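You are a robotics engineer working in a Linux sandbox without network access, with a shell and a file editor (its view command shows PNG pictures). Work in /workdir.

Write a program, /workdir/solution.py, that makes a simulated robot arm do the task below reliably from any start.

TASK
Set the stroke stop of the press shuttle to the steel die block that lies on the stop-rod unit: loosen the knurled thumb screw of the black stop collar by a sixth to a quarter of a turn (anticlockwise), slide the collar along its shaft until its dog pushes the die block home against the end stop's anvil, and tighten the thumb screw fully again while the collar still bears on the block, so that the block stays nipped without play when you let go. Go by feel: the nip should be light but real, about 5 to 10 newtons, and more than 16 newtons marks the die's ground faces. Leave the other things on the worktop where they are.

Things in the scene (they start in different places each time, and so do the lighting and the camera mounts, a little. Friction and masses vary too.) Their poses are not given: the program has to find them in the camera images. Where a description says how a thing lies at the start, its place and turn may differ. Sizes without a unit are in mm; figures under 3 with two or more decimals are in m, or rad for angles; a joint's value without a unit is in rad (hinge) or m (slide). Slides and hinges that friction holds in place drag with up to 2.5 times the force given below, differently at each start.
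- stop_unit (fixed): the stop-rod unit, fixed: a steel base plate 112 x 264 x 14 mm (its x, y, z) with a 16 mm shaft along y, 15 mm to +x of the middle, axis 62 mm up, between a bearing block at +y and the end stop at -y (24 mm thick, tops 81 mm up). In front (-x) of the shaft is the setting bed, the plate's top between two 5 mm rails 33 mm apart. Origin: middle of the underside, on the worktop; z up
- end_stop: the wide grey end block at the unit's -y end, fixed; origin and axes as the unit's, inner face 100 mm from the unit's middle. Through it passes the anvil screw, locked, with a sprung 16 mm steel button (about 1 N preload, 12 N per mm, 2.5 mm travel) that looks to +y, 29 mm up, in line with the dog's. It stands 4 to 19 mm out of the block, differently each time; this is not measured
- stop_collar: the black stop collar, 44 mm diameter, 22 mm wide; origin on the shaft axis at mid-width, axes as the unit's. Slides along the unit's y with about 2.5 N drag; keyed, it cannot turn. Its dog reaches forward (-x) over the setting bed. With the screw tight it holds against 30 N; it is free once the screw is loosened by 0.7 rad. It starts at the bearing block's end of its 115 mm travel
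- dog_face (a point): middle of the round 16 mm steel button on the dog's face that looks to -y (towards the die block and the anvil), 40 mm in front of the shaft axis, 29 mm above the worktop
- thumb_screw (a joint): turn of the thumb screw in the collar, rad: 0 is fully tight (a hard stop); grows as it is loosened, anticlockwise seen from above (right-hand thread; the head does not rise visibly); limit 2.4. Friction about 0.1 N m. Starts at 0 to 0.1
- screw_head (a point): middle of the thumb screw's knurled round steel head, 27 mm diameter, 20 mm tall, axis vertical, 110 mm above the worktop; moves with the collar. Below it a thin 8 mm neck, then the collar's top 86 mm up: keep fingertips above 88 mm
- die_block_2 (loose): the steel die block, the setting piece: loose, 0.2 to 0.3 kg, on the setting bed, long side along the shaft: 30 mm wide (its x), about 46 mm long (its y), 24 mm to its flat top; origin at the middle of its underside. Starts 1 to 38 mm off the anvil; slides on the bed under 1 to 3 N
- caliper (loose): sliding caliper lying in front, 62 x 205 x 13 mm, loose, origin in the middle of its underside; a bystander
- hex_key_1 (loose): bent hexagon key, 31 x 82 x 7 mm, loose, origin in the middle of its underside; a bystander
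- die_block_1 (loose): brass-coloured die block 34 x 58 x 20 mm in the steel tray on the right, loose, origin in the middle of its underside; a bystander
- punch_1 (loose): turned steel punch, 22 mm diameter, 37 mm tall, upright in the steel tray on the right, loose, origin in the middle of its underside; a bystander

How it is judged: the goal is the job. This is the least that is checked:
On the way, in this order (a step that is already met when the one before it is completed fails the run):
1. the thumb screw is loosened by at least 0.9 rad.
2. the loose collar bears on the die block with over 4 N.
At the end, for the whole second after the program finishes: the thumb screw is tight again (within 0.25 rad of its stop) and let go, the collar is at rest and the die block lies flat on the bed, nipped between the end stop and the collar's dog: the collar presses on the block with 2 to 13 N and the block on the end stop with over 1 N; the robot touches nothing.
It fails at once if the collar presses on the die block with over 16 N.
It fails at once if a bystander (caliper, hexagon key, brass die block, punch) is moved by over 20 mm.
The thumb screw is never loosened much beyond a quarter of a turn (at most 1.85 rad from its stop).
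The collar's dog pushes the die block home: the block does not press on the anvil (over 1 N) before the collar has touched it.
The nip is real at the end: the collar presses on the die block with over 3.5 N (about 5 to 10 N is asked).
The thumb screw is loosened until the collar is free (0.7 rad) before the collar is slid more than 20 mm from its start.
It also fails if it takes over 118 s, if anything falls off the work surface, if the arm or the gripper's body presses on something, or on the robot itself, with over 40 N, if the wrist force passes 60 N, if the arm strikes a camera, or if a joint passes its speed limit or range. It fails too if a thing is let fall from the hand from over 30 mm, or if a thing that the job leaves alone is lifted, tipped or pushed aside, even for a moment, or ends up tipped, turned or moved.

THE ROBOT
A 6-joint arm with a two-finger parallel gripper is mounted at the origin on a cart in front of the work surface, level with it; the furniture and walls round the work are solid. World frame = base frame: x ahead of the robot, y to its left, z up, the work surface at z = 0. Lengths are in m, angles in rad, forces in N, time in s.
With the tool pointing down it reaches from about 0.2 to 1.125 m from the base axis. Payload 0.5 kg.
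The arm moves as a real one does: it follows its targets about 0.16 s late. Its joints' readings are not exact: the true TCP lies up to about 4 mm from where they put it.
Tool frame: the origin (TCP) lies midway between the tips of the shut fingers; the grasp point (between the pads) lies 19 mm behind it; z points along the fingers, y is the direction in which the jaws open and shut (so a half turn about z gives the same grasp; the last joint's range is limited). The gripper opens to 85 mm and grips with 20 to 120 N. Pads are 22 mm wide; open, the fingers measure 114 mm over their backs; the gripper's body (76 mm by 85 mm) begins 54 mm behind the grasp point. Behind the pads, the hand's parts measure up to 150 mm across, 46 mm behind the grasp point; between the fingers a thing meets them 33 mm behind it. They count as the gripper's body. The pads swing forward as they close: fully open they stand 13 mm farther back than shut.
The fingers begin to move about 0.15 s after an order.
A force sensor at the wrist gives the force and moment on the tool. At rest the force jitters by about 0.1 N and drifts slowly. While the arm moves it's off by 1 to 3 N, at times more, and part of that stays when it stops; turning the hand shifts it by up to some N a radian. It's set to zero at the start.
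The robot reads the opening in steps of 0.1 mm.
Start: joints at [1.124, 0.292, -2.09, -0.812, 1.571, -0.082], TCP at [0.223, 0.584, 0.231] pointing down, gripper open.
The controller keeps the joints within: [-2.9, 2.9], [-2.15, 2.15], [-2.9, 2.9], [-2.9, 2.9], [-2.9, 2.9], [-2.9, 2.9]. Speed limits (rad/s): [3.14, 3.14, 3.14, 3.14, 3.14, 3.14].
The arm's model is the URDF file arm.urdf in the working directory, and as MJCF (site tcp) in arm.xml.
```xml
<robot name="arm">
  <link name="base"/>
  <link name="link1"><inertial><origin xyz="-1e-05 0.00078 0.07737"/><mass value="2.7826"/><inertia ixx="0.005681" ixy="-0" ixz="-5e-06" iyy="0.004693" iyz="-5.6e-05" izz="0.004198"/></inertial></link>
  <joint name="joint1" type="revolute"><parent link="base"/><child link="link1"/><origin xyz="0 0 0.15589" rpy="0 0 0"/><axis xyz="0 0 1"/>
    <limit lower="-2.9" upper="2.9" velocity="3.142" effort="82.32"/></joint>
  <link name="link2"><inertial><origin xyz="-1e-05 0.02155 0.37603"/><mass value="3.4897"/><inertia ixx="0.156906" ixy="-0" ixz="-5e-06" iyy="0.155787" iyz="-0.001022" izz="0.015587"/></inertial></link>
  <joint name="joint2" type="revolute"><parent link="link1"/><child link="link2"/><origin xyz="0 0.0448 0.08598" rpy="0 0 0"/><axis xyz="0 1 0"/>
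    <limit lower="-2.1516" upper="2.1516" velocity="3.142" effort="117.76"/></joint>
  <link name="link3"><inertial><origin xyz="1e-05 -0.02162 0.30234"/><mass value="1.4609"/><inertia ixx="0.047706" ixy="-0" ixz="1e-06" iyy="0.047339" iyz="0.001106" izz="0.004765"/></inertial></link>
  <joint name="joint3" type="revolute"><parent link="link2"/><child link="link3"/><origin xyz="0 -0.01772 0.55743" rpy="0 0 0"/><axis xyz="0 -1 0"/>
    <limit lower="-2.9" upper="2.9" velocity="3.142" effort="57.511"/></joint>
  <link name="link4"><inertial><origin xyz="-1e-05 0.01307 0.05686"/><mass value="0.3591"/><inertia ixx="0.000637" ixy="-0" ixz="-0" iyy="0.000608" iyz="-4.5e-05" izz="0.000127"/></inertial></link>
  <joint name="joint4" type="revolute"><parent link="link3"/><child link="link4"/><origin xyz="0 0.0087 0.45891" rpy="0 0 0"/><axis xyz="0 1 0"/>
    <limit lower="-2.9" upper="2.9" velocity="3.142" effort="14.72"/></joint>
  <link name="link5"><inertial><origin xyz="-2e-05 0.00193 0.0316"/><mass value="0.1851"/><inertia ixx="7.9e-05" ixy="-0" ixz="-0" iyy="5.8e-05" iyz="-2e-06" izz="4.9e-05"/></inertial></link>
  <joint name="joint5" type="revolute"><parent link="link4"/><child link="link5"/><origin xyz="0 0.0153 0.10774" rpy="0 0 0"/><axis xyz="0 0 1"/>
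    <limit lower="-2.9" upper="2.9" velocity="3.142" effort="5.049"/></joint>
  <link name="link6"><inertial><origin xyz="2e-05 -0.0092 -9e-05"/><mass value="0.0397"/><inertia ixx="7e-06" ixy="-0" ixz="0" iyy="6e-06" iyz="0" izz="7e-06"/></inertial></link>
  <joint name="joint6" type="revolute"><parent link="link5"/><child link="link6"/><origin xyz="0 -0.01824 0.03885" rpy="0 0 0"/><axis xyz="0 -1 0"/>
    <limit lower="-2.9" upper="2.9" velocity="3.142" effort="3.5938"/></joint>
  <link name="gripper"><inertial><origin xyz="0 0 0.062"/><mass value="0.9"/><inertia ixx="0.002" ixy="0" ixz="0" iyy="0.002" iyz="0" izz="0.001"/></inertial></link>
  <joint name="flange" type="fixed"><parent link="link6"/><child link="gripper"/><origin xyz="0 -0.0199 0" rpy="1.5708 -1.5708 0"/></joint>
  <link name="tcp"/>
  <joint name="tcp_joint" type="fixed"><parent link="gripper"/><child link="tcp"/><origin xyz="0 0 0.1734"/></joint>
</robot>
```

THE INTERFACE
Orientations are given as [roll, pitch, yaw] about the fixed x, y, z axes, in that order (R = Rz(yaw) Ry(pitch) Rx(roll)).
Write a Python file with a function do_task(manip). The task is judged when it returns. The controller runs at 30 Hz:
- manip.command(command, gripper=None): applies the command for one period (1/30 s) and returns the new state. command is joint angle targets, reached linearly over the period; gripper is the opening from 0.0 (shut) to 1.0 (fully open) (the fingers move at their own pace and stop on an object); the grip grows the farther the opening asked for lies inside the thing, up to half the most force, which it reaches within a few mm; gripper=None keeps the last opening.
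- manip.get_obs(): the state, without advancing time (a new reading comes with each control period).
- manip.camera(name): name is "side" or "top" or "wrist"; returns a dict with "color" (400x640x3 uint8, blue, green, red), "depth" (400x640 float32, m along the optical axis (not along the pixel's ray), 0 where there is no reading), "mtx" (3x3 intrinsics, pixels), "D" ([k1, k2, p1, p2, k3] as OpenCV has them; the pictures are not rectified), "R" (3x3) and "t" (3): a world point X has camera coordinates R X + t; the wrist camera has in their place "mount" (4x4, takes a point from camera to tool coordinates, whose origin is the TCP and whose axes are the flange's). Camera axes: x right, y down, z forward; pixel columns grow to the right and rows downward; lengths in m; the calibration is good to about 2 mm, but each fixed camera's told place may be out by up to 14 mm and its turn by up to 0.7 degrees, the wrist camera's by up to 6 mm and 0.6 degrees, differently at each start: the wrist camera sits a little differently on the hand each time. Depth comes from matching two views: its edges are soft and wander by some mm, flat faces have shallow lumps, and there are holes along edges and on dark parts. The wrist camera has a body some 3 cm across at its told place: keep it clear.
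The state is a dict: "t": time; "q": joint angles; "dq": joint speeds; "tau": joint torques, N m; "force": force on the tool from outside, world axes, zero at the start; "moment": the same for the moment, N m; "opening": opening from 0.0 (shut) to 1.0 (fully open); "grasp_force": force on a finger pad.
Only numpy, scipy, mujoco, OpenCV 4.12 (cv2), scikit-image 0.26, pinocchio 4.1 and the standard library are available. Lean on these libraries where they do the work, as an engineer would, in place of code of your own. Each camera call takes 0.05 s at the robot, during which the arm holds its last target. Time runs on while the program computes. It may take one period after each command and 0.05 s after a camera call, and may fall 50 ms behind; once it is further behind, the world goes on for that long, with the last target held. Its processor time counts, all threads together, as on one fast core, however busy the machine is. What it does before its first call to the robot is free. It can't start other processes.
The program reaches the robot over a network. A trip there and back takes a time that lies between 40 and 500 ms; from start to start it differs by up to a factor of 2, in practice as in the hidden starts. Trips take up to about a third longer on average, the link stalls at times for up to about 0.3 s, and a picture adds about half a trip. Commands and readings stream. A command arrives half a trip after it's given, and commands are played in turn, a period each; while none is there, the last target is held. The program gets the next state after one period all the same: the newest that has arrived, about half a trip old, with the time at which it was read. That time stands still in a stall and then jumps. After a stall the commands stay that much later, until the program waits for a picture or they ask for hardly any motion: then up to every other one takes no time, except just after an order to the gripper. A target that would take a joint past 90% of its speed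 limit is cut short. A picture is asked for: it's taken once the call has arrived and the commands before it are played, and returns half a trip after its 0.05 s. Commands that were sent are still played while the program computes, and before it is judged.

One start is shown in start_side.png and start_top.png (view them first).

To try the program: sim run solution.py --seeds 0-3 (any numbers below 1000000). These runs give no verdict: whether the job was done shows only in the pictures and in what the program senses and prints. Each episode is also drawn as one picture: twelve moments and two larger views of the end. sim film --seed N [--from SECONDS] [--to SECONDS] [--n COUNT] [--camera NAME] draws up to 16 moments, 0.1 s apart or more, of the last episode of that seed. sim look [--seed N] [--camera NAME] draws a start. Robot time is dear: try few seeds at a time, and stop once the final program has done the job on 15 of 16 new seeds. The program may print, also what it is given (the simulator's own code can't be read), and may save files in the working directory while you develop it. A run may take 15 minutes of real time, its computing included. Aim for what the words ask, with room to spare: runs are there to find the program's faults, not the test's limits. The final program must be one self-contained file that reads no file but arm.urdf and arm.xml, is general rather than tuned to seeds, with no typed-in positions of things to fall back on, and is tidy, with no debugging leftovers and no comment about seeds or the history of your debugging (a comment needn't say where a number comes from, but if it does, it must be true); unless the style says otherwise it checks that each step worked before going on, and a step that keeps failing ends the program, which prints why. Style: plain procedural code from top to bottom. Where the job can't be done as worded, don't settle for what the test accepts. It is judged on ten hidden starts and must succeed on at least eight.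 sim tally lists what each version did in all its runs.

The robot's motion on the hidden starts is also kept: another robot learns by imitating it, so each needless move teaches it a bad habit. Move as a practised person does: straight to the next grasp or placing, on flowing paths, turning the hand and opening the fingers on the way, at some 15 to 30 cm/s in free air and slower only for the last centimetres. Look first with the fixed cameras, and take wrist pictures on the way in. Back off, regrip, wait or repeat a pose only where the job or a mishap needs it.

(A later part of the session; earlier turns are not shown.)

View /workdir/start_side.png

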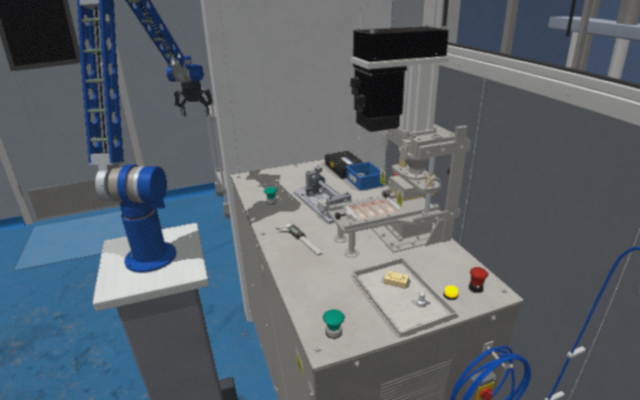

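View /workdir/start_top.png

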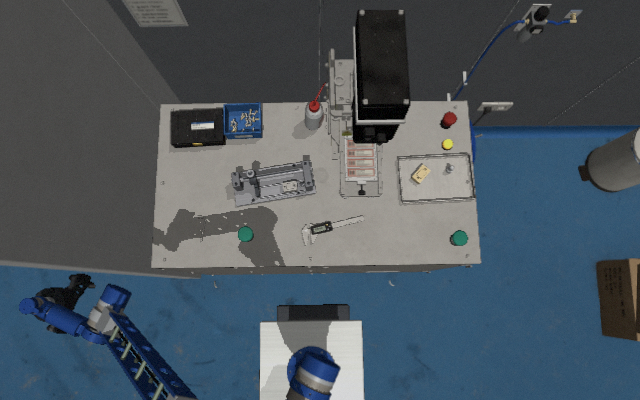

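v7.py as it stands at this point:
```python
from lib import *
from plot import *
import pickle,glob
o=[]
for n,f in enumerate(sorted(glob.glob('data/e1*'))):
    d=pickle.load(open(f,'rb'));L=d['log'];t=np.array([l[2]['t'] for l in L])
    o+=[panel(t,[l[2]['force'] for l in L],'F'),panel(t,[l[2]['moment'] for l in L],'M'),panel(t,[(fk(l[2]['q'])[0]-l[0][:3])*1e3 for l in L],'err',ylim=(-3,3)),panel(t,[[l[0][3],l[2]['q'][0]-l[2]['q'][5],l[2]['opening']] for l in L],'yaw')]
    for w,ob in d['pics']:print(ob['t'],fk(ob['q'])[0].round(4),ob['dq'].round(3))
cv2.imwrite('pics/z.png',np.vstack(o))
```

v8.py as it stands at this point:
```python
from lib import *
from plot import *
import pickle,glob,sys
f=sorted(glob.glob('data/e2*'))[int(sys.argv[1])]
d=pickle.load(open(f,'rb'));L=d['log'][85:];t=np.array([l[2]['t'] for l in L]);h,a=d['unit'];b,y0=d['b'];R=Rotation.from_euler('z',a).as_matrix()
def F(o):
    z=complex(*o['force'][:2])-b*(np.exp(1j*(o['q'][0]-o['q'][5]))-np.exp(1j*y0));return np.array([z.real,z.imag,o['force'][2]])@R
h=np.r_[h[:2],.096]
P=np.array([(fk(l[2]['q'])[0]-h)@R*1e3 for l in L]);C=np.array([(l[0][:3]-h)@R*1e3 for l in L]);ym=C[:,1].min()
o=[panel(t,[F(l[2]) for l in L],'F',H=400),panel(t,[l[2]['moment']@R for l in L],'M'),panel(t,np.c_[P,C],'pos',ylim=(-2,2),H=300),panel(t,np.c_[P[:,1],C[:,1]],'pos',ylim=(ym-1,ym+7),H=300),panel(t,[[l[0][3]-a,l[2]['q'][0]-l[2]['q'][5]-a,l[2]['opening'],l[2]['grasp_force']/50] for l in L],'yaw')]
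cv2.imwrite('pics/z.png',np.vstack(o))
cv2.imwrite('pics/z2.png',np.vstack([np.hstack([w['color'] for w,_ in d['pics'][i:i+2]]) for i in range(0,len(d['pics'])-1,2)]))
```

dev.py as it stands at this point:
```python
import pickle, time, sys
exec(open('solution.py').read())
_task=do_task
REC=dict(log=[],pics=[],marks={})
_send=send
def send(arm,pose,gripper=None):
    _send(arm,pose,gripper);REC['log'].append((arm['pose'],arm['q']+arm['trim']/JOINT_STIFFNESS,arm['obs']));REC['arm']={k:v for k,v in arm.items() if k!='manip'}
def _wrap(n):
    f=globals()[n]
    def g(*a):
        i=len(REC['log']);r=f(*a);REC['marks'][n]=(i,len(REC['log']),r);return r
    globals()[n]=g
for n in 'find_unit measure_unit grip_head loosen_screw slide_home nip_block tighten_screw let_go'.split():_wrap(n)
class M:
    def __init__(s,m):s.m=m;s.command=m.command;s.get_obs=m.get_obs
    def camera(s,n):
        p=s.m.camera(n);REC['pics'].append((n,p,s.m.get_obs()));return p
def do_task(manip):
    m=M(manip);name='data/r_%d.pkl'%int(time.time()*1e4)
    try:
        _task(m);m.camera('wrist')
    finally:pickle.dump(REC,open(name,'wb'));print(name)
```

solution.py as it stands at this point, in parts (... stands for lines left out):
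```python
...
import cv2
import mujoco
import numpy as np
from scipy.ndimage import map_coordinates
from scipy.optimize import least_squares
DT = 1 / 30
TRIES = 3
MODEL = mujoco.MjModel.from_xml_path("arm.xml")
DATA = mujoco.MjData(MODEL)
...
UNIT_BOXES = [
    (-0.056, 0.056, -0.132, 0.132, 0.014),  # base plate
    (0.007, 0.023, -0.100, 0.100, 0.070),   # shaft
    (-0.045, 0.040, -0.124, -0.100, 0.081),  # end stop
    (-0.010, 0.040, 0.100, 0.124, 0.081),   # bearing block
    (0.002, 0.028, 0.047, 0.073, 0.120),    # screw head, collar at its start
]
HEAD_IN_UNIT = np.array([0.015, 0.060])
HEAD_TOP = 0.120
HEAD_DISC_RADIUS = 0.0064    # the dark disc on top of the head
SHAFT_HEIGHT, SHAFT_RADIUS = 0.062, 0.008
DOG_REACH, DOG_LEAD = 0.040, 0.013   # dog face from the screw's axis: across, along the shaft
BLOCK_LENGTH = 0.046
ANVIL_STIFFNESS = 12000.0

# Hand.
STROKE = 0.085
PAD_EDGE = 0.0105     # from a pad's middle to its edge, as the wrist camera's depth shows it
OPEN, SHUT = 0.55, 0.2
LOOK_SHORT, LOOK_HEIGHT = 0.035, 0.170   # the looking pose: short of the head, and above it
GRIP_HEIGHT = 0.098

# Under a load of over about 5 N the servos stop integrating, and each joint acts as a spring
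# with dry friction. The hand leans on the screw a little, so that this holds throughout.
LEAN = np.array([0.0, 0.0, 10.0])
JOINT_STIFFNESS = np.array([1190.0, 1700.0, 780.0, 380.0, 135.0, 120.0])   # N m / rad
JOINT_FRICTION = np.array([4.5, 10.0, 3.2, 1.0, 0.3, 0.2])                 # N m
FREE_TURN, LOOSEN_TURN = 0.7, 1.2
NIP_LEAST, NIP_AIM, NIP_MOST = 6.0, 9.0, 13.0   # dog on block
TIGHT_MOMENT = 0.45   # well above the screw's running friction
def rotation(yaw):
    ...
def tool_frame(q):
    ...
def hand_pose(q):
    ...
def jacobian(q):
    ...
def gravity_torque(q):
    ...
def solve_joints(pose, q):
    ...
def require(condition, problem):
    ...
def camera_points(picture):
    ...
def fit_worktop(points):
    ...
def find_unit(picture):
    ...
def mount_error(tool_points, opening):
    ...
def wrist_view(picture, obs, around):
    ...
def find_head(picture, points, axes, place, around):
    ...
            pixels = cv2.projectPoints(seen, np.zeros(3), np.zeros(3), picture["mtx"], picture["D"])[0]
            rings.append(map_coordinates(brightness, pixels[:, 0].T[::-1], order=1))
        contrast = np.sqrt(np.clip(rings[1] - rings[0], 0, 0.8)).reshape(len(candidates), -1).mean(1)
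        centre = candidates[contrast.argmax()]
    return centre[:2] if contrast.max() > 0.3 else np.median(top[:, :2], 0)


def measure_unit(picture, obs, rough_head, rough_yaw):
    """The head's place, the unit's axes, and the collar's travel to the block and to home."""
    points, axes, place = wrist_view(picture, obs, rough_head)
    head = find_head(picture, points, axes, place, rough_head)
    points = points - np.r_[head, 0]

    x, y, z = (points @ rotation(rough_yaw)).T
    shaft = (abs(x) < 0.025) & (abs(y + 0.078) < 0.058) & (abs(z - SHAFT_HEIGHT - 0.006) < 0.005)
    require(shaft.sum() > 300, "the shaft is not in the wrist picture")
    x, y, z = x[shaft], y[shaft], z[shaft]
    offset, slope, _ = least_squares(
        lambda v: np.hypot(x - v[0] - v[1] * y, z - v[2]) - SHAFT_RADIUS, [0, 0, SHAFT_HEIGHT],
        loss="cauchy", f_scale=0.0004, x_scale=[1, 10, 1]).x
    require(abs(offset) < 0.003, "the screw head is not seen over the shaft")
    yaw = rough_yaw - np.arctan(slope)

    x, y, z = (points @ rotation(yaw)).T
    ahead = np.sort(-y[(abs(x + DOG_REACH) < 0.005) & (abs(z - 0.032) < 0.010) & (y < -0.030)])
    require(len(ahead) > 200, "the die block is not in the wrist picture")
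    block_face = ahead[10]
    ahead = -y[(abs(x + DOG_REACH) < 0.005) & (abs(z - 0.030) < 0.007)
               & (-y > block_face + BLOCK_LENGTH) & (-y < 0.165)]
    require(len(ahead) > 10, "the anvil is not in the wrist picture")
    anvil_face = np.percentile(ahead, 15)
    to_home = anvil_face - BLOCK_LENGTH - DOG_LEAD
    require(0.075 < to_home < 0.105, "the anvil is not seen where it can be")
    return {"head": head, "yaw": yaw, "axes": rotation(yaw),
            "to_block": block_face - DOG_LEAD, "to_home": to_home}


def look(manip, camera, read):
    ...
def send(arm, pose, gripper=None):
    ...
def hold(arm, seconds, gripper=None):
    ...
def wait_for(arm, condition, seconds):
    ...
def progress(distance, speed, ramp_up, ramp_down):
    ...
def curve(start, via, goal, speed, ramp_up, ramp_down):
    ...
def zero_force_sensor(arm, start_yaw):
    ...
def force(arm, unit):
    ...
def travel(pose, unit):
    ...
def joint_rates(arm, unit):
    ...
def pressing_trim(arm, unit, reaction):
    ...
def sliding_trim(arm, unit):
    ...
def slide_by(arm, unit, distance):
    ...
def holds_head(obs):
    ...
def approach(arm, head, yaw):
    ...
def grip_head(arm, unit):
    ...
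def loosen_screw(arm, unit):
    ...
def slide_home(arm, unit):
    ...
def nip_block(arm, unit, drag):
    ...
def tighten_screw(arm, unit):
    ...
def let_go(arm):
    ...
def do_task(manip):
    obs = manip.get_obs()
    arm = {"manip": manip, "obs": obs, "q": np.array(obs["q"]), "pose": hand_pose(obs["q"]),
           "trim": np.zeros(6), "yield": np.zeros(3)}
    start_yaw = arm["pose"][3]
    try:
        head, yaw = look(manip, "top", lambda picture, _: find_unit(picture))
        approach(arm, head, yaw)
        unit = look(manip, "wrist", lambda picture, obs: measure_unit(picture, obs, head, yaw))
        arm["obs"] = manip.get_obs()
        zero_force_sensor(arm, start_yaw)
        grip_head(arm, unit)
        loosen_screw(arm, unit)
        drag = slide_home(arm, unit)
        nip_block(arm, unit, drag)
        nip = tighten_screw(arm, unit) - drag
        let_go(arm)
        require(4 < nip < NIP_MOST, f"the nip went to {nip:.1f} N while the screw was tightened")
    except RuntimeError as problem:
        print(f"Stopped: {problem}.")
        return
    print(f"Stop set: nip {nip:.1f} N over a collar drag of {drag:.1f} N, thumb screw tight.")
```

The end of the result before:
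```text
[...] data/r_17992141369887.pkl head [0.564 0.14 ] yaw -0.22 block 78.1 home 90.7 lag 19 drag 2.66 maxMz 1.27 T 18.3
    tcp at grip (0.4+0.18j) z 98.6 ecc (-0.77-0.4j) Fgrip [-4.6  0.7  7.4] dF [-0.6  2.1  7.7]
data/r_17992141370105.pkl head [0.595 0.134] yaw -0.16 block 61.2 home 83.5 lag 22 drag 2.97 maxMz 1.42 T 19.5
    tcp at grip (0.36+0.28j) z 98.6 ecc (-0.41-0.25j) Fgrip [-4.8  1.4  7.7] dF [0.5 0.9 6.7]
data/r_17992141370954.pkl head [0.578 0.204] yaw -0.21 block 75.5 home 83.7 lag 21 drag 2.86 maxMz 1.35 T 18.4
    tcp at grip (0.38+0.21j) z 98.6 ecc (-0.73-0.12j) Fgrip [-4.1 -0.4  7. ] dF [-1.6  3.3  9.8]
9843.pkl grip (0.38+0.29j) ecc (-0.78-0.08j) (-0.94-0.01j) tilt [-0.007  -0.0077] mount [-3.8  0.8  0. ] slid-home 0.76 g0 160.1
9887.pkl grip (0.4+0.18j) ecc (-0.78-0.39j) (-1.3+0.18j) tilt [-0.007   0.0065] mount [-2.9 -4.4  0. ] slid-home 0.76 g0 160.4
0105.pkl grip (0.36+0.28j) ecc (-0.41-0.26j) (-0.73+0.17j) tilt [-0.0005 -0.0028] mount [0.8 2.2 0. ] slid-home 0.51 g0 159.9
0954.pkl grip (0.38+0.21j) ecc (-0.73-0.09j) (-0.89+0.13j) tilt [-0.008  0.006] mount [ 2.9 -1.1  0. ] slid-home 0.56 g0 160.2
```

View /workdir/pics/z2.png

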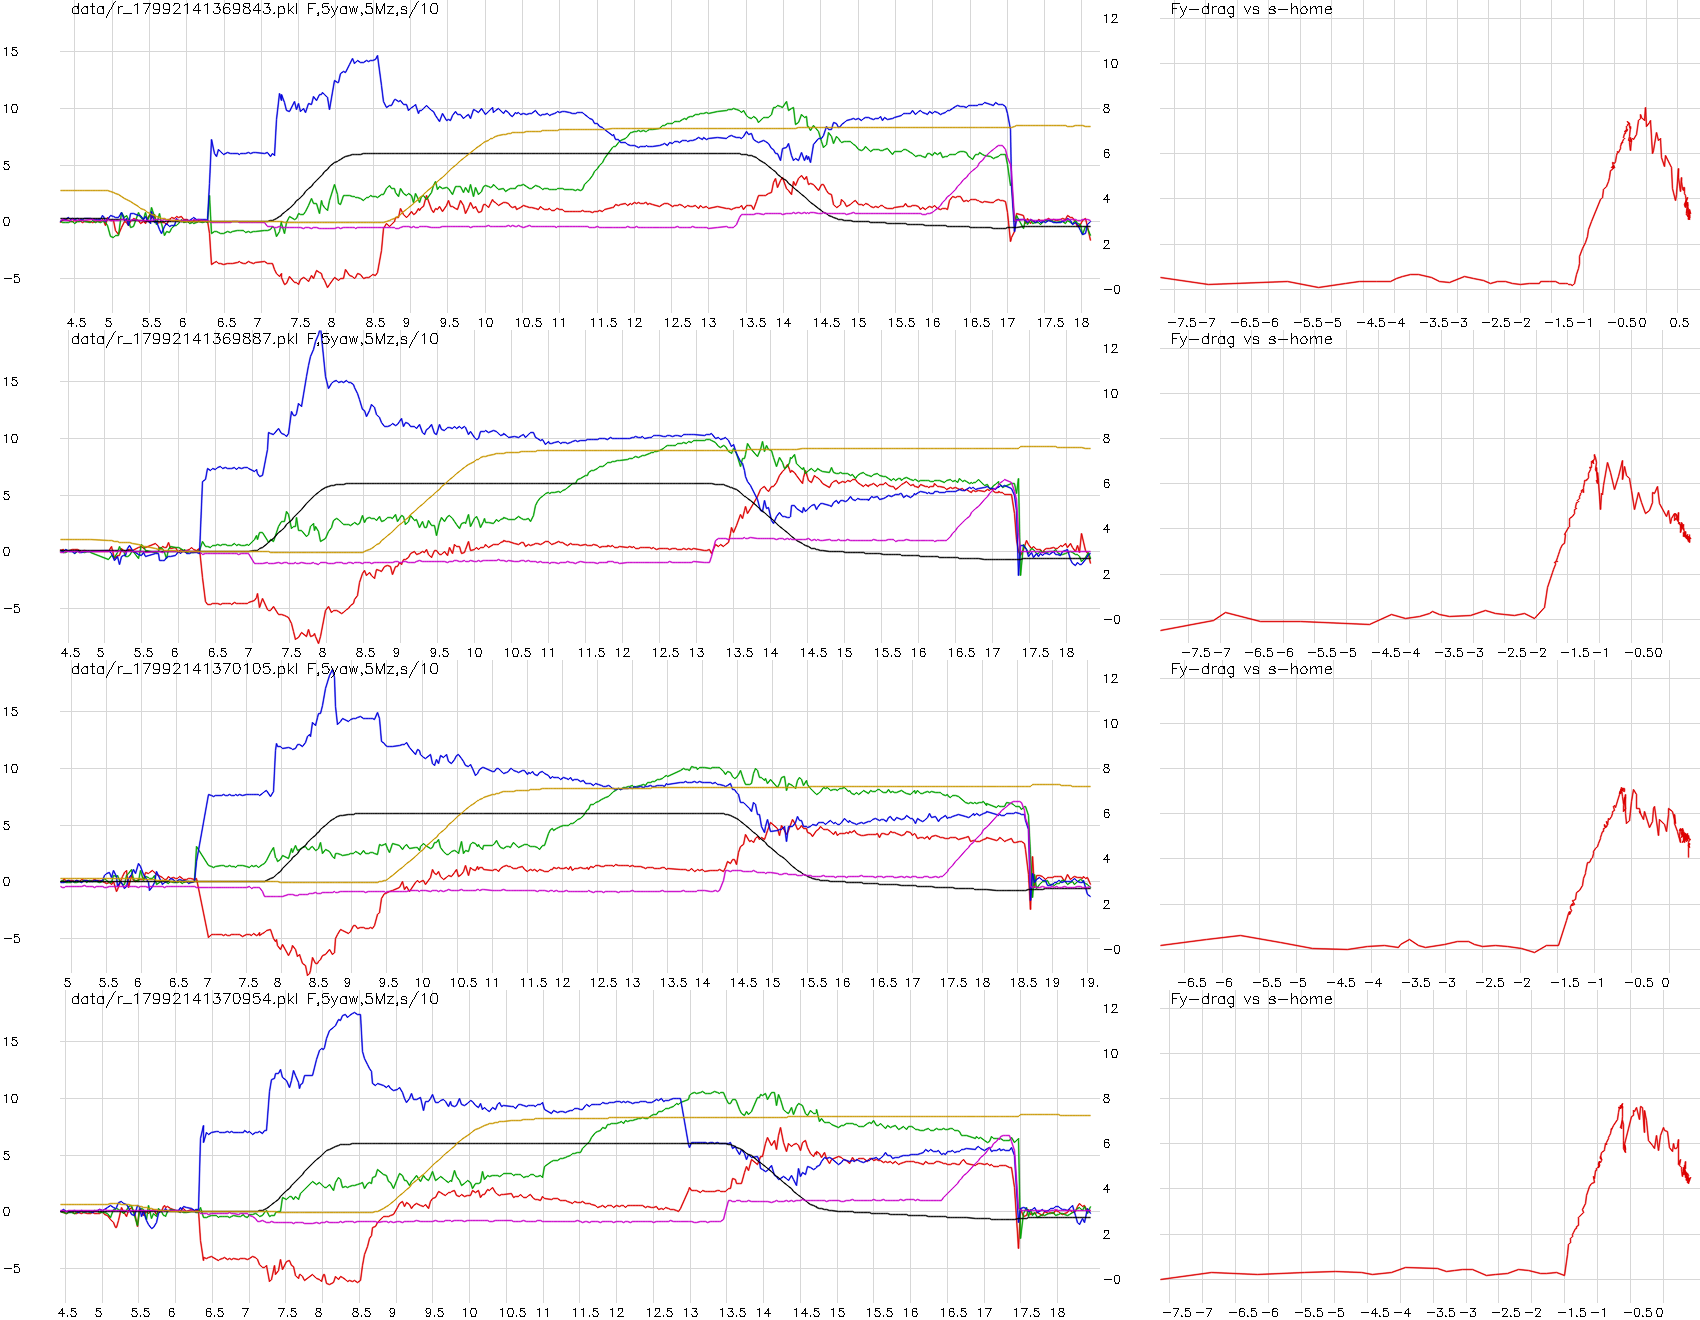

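```bash
cd /workdir; cat > t4.py <<'E'
from solution import *
import pickle,glob
o=[]
for f in sorted(glob.glob('data/r_*'))[-7:]:
    d=pickle.load(open(f,'rb'));u=d['marks']['measure_unit'][2]
    for _,w,ob in (d['pics'][1],):
        pts,_,_=wrist_view(w,ob,u['head']);x,y,z=((pts-np.r_[u['head'],0])@u['axes']).T;k=(abs(x+DOG_REACH)<.005)
        im=np.zeros((220,1400,3),'u1')
        for yy,zz in zip(y[k],z[k]):cv2.circle(im,(int((-.055-yy)*12000),int((.05-zz)*5500)),1,(255,255,255))
        for v in(u['to_block']+DOG_LEAD,u['to_block']+DOG_LEAD+BLOCK_LENGTH,u['to_home']+DOG_LEAD+BLOCK_LENGTH):im[:,int((v-.055)*12000)]=(0,0,255)
        for v in(.023,.037):im[int((.05-v)*5500)]=(0,120,0)
        o.append(im)
cv2.imwrite('pics/z.png',np.vstack(o))
E
python3 t4.py; for s in $(seq 20 43); do sim look --seed $s --camera top; done > looks.txt; python3 - <<'E'
import cv2,numpy as np
fs=[l.split()[-1] for l in open('looks.txt')];ims=[]
for s,f in zip(range(20,44),fs):
    a=cv2.resize(cv2.imread(f)[135:235,165:345],None,fx=2.4,fy=2.4,interpolation=cv2.INTER_CUBIC);cv2.putText(a,str(s),(5,25),0,.8,(0,0,255),2);ims.append(a)
cv2.imwrite('pics/z2.png',np.vstack([np.hstack(ims[i:i+4]) for i in range(0,24,4)]))
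E
```

View /workdir/pics/z.png

View /workdir/pics/z2.png

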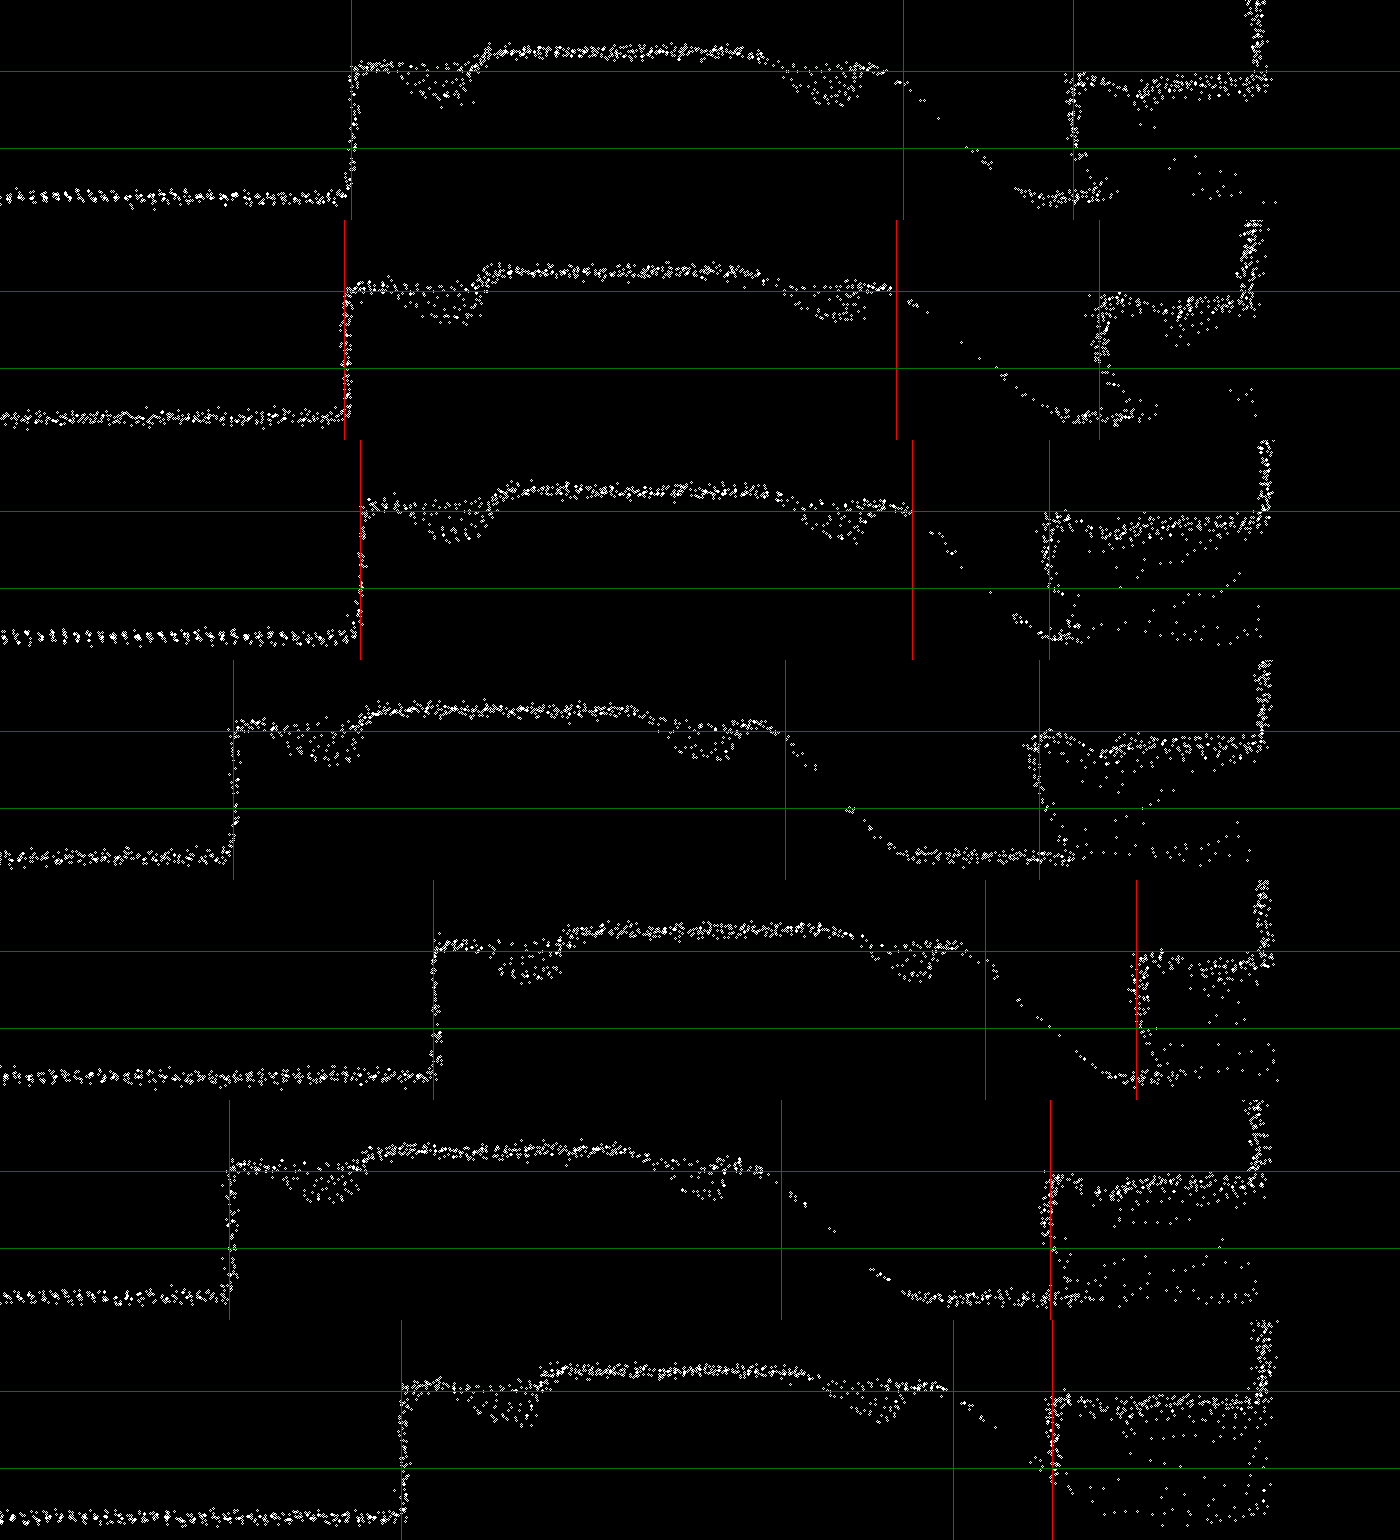

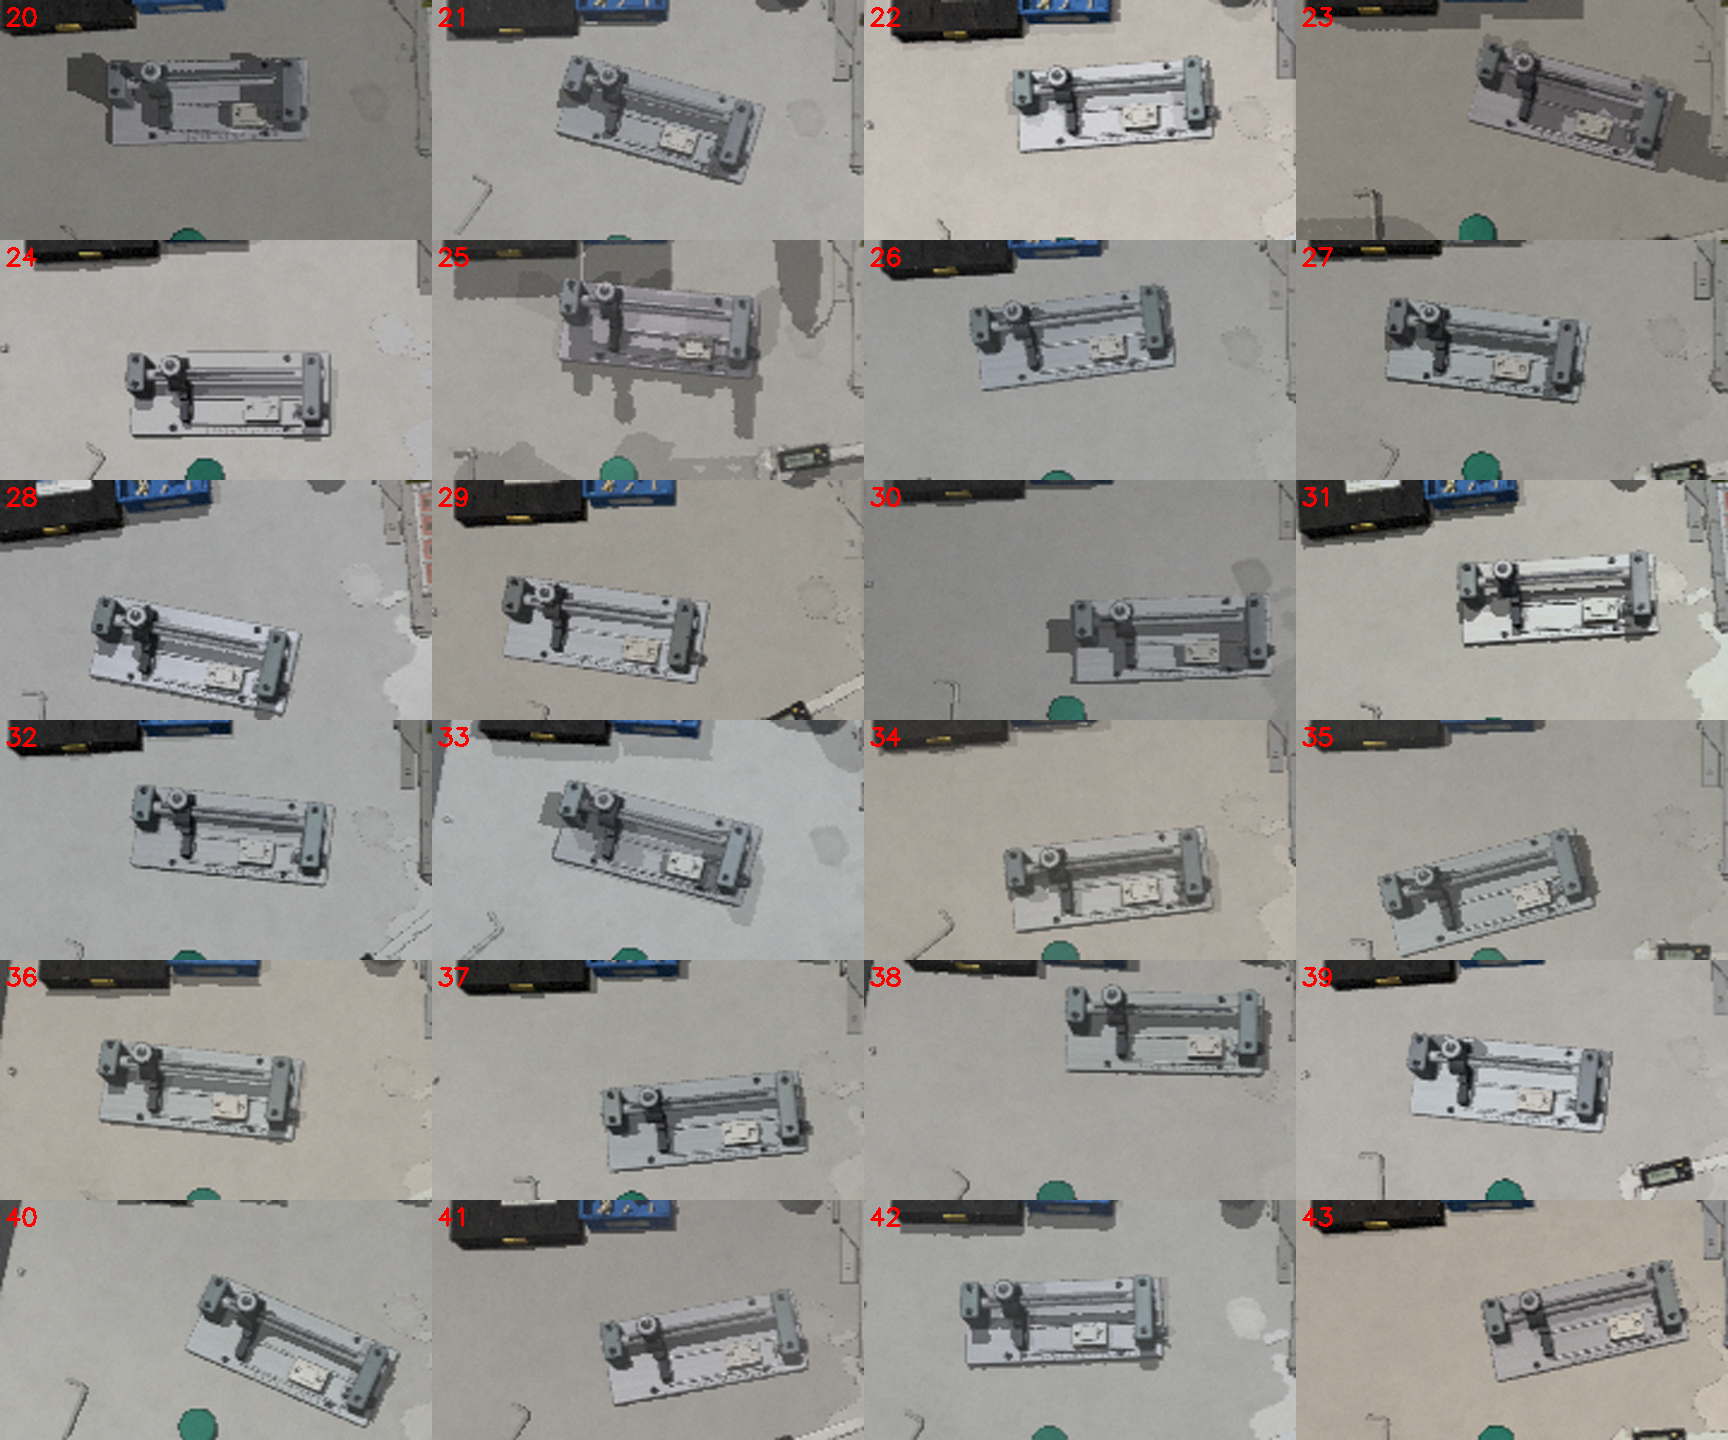

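```bash
cd /workdir; sed -i 's/^PAD_EDGE = 0.0105     #/PAD_EDGE = 0.010      #/' solution.py
sed "s/_task(m);m.camera('wrist')/_task(m);m.camera('wrist');[(m.camera('wrist')) for _ in range(7)]/" dev.py > dev2.py
sim run dev2.py --seeds 31,40; python3 show.py 2; cp pics/z.png pics/z2.png; python3 t3.py 2; python3 - <<'E'
from solution import *
import pickle,glob
for f in sorted(glob.glob('data/r_*'))[-2:]:
    d=pickle.load(open(f,'rb'));u=d['marks']['measure_unit'][2];out=[]
    for _,w,ob in d['pics'][2:]:
        a=hand_pose(ob['q'])[:2];pts,ax,pc=wrist_view(w,ob,a);out.append((round(ob['t'],1),round(float(travel(find_head(w,pts,ax,pc,a),u))*1e3,2)))
    print(out)
E
```

View /workdir/pics/z2.png

```bash
cd /workdir; sed -n 1,56p solution.py; sed -n '/motion and feel/,$p' solution.py; awk 'length>105' solution.py
```

```text
seed 31: ran (22.91 s, 0.28 s of it while the program computed)
  peaks (forces smoothed over 0.04 s; joint_speed as a share of its limit): {'wrist_N': 16.55, 'joint_speed': 0.42}
  printed:
    Stop set: nip 7.1 N over a collar drag of 2.9 N, thumb screw tight.
    data/r_17992142962752.pkl
seed 40: ran (26.22 s, 0.29 s of it while the program computed)
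  peaks (forces smoothed over 0.04 s; joint_speed as a share of its limit): {'wrist_N': 19.28, 'joint_speed': 0.42}
  printed:
    Stop set: nip 6.7 N over a collar drag of 2.7 N, thumb screw tight.
    data/r_17992142962181.pkl
seed 31 drawn, picture: /workdir/pics/film_18_31.png
seed 40 drawn, picture: /workdir/pics/film_18_40.png
2 run
data/r_17992142962181.pkl head [0.574 0.155] yaw -0.27 block 61.5 home 88.3 lag 20 drag 2.70 maxMz 1.38 T 18.5
    tcp at grip (0.21+0.35j) z 98.6 ecc (-0.92-0.27j) Fgrip [-4.  -1.7  7.5] dF [-1.3  3.7  6.8]
data/r_17992142962752.pkl head [0.62  0.167] yaw -0.04 block 79.6 home 83.8 lag 17 drag 2.86 maxMz 1.23 T 16.7
    tcp at grip (-0.33+0.39j) z 98.3 ecc (0.41-0.07j) Fgrip [-4.9 -0.5  7. ] dF [ 2.9 -0.6  4.6]
Traceback (most recent call last):
  File "/workdir/t3.py", line 16, in <module>
    g0,h0=gap(w,ob,u['head']);g1,h1=gap(*d['pics'][-1][1:],P[-1,:2])
                                    ~~~^^^^^^^^^^^^^^^^^^^^^^^^^^^^^
  File "/workdir/t3.py", line 14, in gap
    pts,ax,pc=wrist_view(w,ob,around);h=find_head(w,pts,ax,pc,around);x,y,zz=((pts-np.r_[h,0])@u['axes']).T
              ~~~~~~~~~~^^^^^^^^^^^^^
  File "/workdir/solution.py", line 172, in wrist_view
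    mount_place = mount_place - mount_error(seen @ mount_axes.T + mount_place, obs["opening"])
                                ~~~~~~~~~~~^^^^^^^^^^^^^^^^^^^^^^^^^^^^^^^^^^^^^^^^^^^^^^^^^^^
  File "/workdir/solution.py", line 164, in mount_error
    require(np.ptp(pads, axis=0).max() < 0.002, "the finger pads are not seen side by side")
    ~~~~~~~^^^^^^^^^^^^^^^^^^^^^^^^^^^^^^^^^^^^^^^^^^^^^^^^^^^^^^^^^^^^^^^^^^^^^^^^^^^^^^^^^
  File "/workdir/solution.py", line 98, in require
    raise RuntimeError(problem)
RuntimeError: the finger pads are not seen side by side
Traceback (most recent call last):
  File "<stdin>", line 6, in <module>
  File "/workdir/solution.py", line 172, in wrist_view
    mount_place = mount_place - mount_error(seen @ mount_axes.T + mount_place, obs["opening"])
                                ~~~~~~~~~~~^^^^^^^^^^^^^^^^^^^^^^^^^^^^^^^^^^^^^^^^^^^^^^^^^^^
  File "/workdir/solution.py", line 164, in mount_error
    require(np.ptp(pads, axis=0).max() < 0.002, "the finger pads are not seen side by side")
    ~~~~~~~^^^^^^^^^^^^^^^^^^^^^^^^^^^^^^^^^^^^^^^^^^^^^^^^^^^^^^^^^^^^^^^^^^^^^^^^^^^^^^^^^
  File "/workdir/solution.py", line 98, in require
    raise RuntimeError(problem)
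RuntimeError: the finger pads are not seen side by side
```

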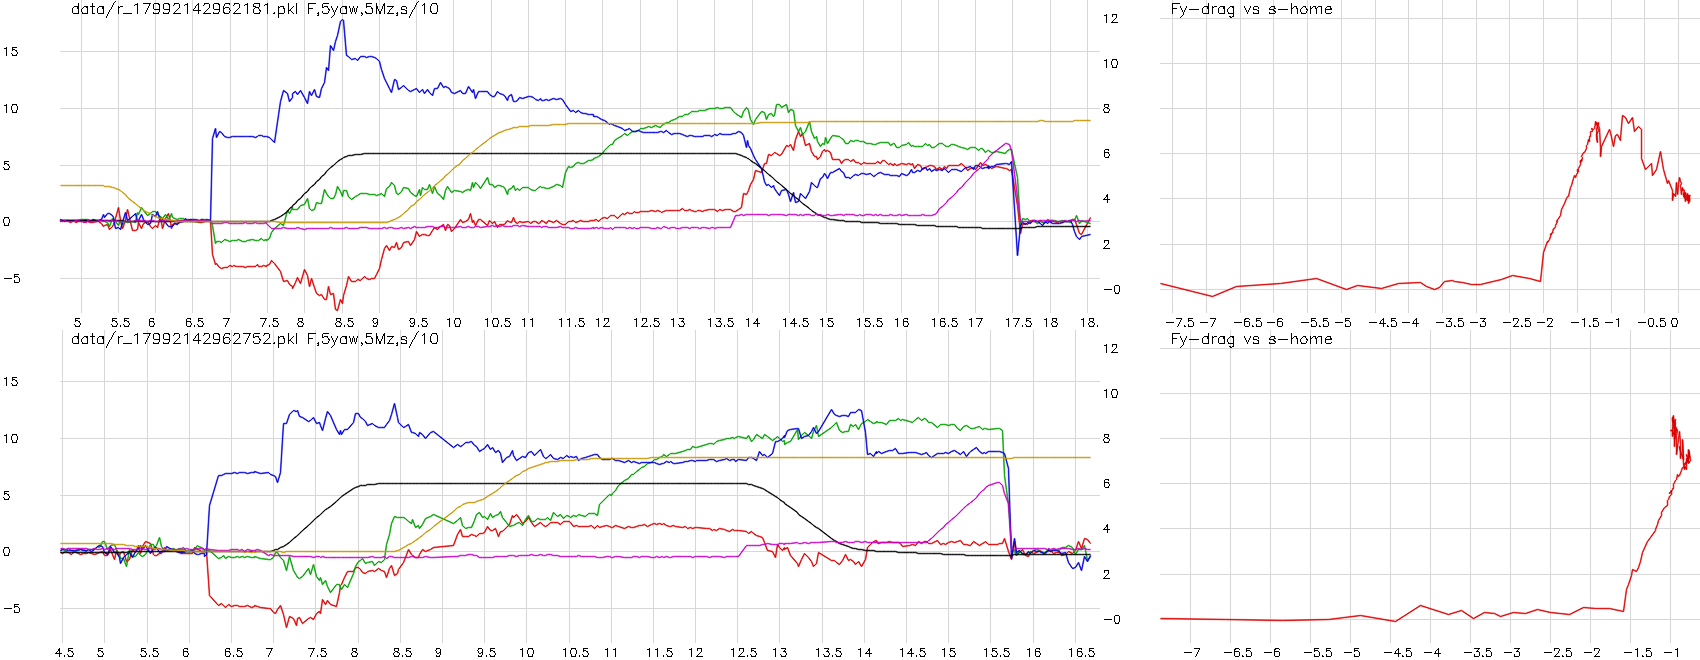

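```text
"""Set the stop collar of the stop-rod unit to the die block.

The top camera finds the unit and one wrist picture measures it. The hand then takes the
thumb screw's head and keeps it for the whole job: loosen, slide, nip by feel, tighten.

A hand pose is [x, y, z, yaw] with the tool pointing down. Units are m, rad, N and s.
"""
import cv2
import mujoco
import numpy as np
from scipy.ndimage import map_coordinates
from scipy.optimize import least_squares

DT = 1 / 30
TRIES = 3
MODEL = mujoco.MjModel.from_xml_path("arm.xml")
DATA = mujoco.MjData(MODEL)

# The unit's shape in its own frame, as boxes (x from, x to, y from, y to, top).
UNIT_BOXES = [
    (-0.056, 0.056, -0.132, 0.132, 0.014),  # base plate
    (0.007, 0.023, -0.100, 0.100, 0.070),   # shaft
    (-0.045, 0.040, -0.124, -0.100, 0.081),  # end stop
    (-0.010, 0.040, 0.100, 0.124, 0.081),   # bearing block
    (0.002, 0.028, 0.047, 0.073, 0.120),    # screw head, collar at its start
]
HEAD_IN_UNIT = np.array([0.015, 0.060])
HEAD_TOP = 0.120
HEAD_DISC_RADIUS = 0.0064    # the dark disc on top of the head
SHAFT_HEIGHT, SHAFT_RADIUS = 0.062, 0.008
DOG_REACH, DOG_LEAD = 0.040, 0.013   # dog face from the screw's axis: across, along the shaft
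BLOCK_LENGTH = 0.046
ANVIL_STIFFNESS = 12000.0

# Hand.
STROKE = 0.085
PAD_EDGE = 0.010      # from a pad's middle to its edge, as the wrist camera's depth shows it
OPEN, SHUT = 0.55, 0.2
LOOK_SHORT, LOOK_HEIGHT = 0.035, 0.170   # the looking pose: short of the head, and above it
GRIP_HEIGHT = 0.098

# Under a load of over about 5 N the servos stop integrating, and each joint acts as a spring
# with dry friction. The hand leans on the screw a little, so that this holds throughout.
LEAN = np.array([0.0, 0.0, 10.0])
JOINT_STIFFNESS = np.array([1190.0, 1700.0, 780.0, 380.0, 135.0, 120.0])   # N m / rad
JOINT_FRICTION = np.array([4.5, 10.0, 3.2, 1.0, 0.3, 0.2])                 # N m

FREE_TURN, LOOSEN_TURN = 0.7, 1.2
NIP_LEAST, NIP_AIM, NIP_MOST = 6.0, 9.0, 13.0   # dog on block
TIGHT_MOMENT = 0.45   # well above the screw's running friction


# ---------------------------------------------------------------- kinematics

def rotation(yaw):
    c, s = np.cos(yaw), np.sin(yaw)
# ---------------------------------------------------------------- motion and feel

def send(arm, pose, gripper=None):
    """Command one period; arm["trim"] is extra joint torque, applied through the joints' spring."""
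    arm["pose"] = np.array(pose)
    arm["q"] = solve_joints(arm["pose"], arm["q"])
    arm["obs"] = arm["manip"].command(arm["q"] + arm["trim"] / JOINT_STIFFNESS, gripper)


def hold(arm, seconds, gripper=None):
    for _ in range(round(seconds / DT)):
        send(arm, arm["pose"], gripper)


def wait_for(arm, condition, seconds):
    for _ in range(round(seconds / DT)):
        if condition(arm["obs"]):
            return True
        send(arm, arm["pose"])
    return False


def progress(distance, speed, ramp_up, ramp_down):
    """Share of a move done after each period: smooth ramps with a steady speed between."""
    duration = max(distance / speed + (ramp_up + ramp_down) / 2, ramp_up + ramp_down)
    t = np.linspace(0, duration, round(duration / DT) + 2)[1:-1]
    pace = np.sin(np.pi / 2 * np.minimum(1, np.minimum(t / ramp_up, (duration - t) / ramp_down))) ** 2
    return np.cumsum(pace) / pace.sum()


def curve(start, via, goal, speed, ramp_up, ramp_down):
    """Poses, one a period, along the Bezier curve from start towards via and on to goal."""
    u = np.linspace(0, 1, 200)[:, None]
    poses = (1 - u) ** 2 * start + 2 * u * (1 - u) * via + u ** 2 * goal
    along = np.r_[0, np.cumsum(np.linalg.norm(np.diff(poses[:, :3], axis=0), axis=1))]
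    stations = progress(along[-1], speed, ramp_up, ramp_down) * along[-1]
    return np.array([np.interp(stations, along, column) for column in poses.T]).T


def zero_force_sensor(arm, start_yaw):
    """The sensor's bias turns with the hand: find it from a reading in free air after a turn."""
    turn = np.exp(1j * hand_pose(arm["obs"]["q"])[3]) - np.exp(1j * start_yaw)
    bias = complex(*arm["obs"]["force"][:2]) * turn.conjugate() / max(abs(turn) ** 2, 0.1)
    arm["bias"] = np.array([bias.real, bias.imag, 0])
    arm["zero"] = rotation(start_yaw) @ arm["bias"]


def force(arm, unit):
    """Force on the hand in the unit's axes; y is the resistance to the slide."""
    bias = rotation(hand_pose(arm["obs"]["q"])[3]) @ arm["bias"] - arm["zero"]
    return (arm["obs"]["force"] - bias) @ unit["axes"]


def travel(pose, unit):
    return (unit["head"] - pose[:2]) @ unit["axes"][:2, 1]


def joint_rates(arm, unit):
    """Joint motion per metre of slide."""
    return np.linalg.solve(jacobian(arm["q"]), np.r_[-unit["axes"][:, 1], 0, 0, 0])


def pressing_trim(arm, unit, reaction):
    """Torques with which the hand meets a given reaction, in the unit's axes."""
    return -jacobian(arm["q"])[:3].T @ unit["axes"] @ reaction


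def sliding_trim(arm, unit):
    """Torques that carry most of the joints' own friction, so that it does not load the screw."""
    friction = 0.9 * JOINT_FRICTION * np.tanh(joint_rates(arm, unit) / 0.05)
    return friction - arm["preload"] + pressing_trim(arm, unit, LEAN - arm["yield"])


def slide_by(arm, unit, distance):
    """One period of sliding, giving way to forces across the shaft."""
    arm["yield"] = np.clip(arm["yield"] + 0.5 * DT * (force(arm, unit) - LEAN) * [1, 0, 1], -10, 10)
    arm["trim"] = sliding_trim(arm, unit)
    send(arm, arm["pose"] - distance * np.r_[unit["axes"][:, 1], 0])
    require(np.linalg.norm(force(arm, unit)) < 35, "the collar jams")


def holds_head(obs):
    return obs["grasp_force"] > 30 and abs(obs["opening"] * STROKE - 0.026) < 0.005


# ---------------------------------------------------------------- the steps

def approach(arm, head, yaw):
    """Swing to the looking pose and note by how many periods the readings trail the commands."""
    goal = np.r_[head * (1 - LOOK_SHORT / np.linalg.norm(head)), LOOK_HEIGHT, yaw]
    # Sideways first and the turn later: a wall ends just ahead of the hand's start.
    via = arm["pose"] + [-0.03, goal[1] - arm["pose"][1], 0, 0]
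    path = curve(arm["pose"], via, goal, 0.30, 0.5, 0.7)
    lags = []
    for i, pose in enumerate(path):
        send(arm, pose, OPEN)
        lags.append(i - np.linalg.norm(path[:, :3] - hand_pose(arm["obs"]["q"])[:3], axis=1).argmin())
    arm["lag"] = int(np.median(lags[len(lags) // 2:]))
    hold(arm, 0.35)


def grip_head(arm, unit):
    goal = np.r_[unit["head"], GRIP_HEIGHT, unit["yaw"]]
    # Coming in on a slant, away from the base, no joint reverses late and sticks off its target.
    via = np.r_[unit["head"] * (1 - 0.015 / np.linalg.norm(unit["head"])), GRIP_HEIGHT + 0.050, unit["yaw"]]
    for pose in curve(arm["pose"], via, goal, 0.15, 0.3, 0.6):
        send(arm, pose)
        require(abs(arm["obs"]["force"][2]) < 15, "the fingers met something on the way down")
    hold(arm, 0.2)
    send(arm, goal, SHUT)
    require(wait_for(arm, holds_head, 2.5), "the fingers did not close on the screw head")
    hold(arm, 0.1)
    # The servos keep the torque they had when the hand took hold.
    obs = arm["obs"]
    arm["preload"] = obs["tau"] - gravity_torque(obs["q"]) - JOINT_STIFFNESS * (arm["q"] - obs["q"])


def loosen_screw(arm, unit):
    start = arm["pose"]
    lean, slide = pressing_trim(arm, unit, LEAN), sliding_trim(arm, unit)
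    for share in progress(LOOSEN_TURN, 1.4, 0.3, 0.4):
        arm["trim"] = min(1, 10 * share) * lean + max(0, 1.5 * share - 0.5) * (slide - lean)
        send(arm, start + [0, 0, 0, share * LOOSEN_TURN])
        require(abs(arm["obs"]["moment"][2]) < 1.0, "the thumb screw does not turn")
    require(wait_for(arm, lambda obs: hand_pose(obs["q"])[3] > start[3] + FREE_TURN + 0.2, 2.0),
            "the hand did not turn the thumb screw far enough")
    require(holds_head(arm["obs"]), "the screw head slipped out of the fingers")


def slide_home(arm, unit):
    """Slide until the block is about to meet the anvil; returns the bare collar's drag."""
    drags = []
    distance = unit["to_home"] - 0.0015
    for share in np.diff(progress(distance, 0.06, 0.4, 0.9), prepend=0):
        slide_by(arm, unit, share * distance)
        if 0.008 < travel(hand_pose(arm["obs"]["q"]), unit) < unit["to_block"] - 0.004:
            drags.append(force(arm, unit)[1])
    require(len(drags) > 3 and np.mean(drags) < 10, "the collar does not slide freely")
    return np.mean(drags)


def nip_block(arm, unit, drag):
    """Push on until the dog nips the block, counting the commands still under way as force."""
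    arm_stiffness = JOINT_STIFFNESS[:5] @ joint_rates(arm, unit)[:5] ** 2
    stiffness = 1 / (1 / arm_stiffness + 1 / ANVIL_STIFFNESS)
    window = arm["lag"] + 2
    steps, nips, last_read, stale = [], [], None, 0
    for _ in range(round(20 / DT)):
        # While the link stalls, more of the commands are still to show in the reading.
        stale = stale + 1 if arm["obs"]["t"] == last_read else 0
        last_read = arm["obs"]["t"]
        nips.append(force(arm, unit)[1] - drag)
        nip = np.mean(nips[-4:])
        under_way = stiffness * sum(steps[-(window + stale):])
        if len(steps) > window and nip > NIP_LEAST and nip + under_way / 2 > NIP_AIM - 1.5:
            break
        steps.append(np.clip(5 * (NIP_AIM - nip - under_way) / stiffness, 0, 0.005) * DT)
        slide_by(arm, unit, steps[-1])
    reached = travel(hand_pose(arm["obs"]["q"]), unit)
    require(NIP_LEAST < nip < NIP_MOST, f"the nip came to {nip:.1f} N")
    require(abs(reached - unit["to_home"]) < 0.006, "the collar stopped away from the block's home")


def tighten_screw(arm, unit):
    """Turn back to where the screw started, then on slowly until its stop is felt.

    Returns the push that the hand kept on the collar until the screw began to clamp it.
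    """
    start = arm["pose"]
    creep = 0.07 * DT
    shares = progress(LOOSEN_TURN, 1.2, 0.4, 0.5)
    pushes = []
    for i, share in enumerate(shares):
        turn = share * (LOOSEN_TURN - creep * len(shares)) + creep * i
        send(arm, start - [0, 0, 0, turn])
        if hand_pose(arm["obs"]["q"])[3] > unit["yaw"] + FREE_TURN:
            pushes.append(force(arm, unit)[1])
    while arm["obs"]["moment"][2] < TIGHT_MOMENT:
        require(arm["pose"][3] > unit["yaw"] - 0.5, "the thumb screw does not come to its stop")
        send(arm, arm["pose"] - [0, 0, 0, creep])
    require(hand_pose(arm["obs"]["q"])[3] < unit["yaw"] + 0.1, "the thumb screw binds before its stop")
    return np.mean(pushes[-12:])


def let_go(arm):
    """Take the strain out of the arm while the fingers open, then lift the hand clear."""
    start, trim = arm["pose"], arm["trim"]
    relaxed = hand_pose(arm["obs"]["q"])
    for share in progress(0, 1, 0.15, 0.15):
        arm["trim"] = (1 - share) * trim
        send(arm, start + share * (relaxed - start), OPEN if share > 0.5 else None)
    require(wait_for(arm, lambda obs: obs["opening"] * STROKE > 0.032, 2.5), "the fingers did not open")
    lift = np.array([0, 0, 0.07, 0])
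    for pose in curve(relaxed, relaxed + lift / 2, relaxed + lift, 0.2, 0.3, 0.4):
        send(arm, pose)
    hold(arm, 0.2)


def do_task(manip):
    obs = manip.get_obs()
    arm = {"manip": manip, "obs": obs, "q": np.array(obs["q"]), "pose": hand_pose(obs["q"]),
           "trim": np.zeros(6), "yield": np.zeros(3)}
    start_yaw = arm["pose"][3]
    try:
        head, yaw = look(manip, "top", lambda picture, _: find_unit(picture))
        approach(arm, head, yaw)
        unit = look(manip, "wrist", lambda picture, obs: measure_unit(picture, obs, head, yaw))
        arm["obs"] = manip.get_obs()
        zero_force_sensor(arm, start_yaw)
        grip_head(arm, unit)
        loosen_screw(arm, unit)
        drag = slide_home(arm, unit)
        nip_block(arm, unit, drag)
        nip = tighten_screw(arm, unit) - drag
        let_go(arm)
        require(4 < nip < NIP_MOST, f"the nip went to {nip:.1f} N while the screw was tightened")
    except RuntimeError as problem:
        print(f"Stopped: {problem}.")
        return
    print(f"Stop set: nip {nip:.1f} N over a collar drag of {drag:.1f} N, thumb screw tight.")
    via = np.r_[unit["head"] * (1 - 0.015 / np.linalg.norm(unit["head"])), GRIP_HEIGHT + 0.050, unit["yaw"]]
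```

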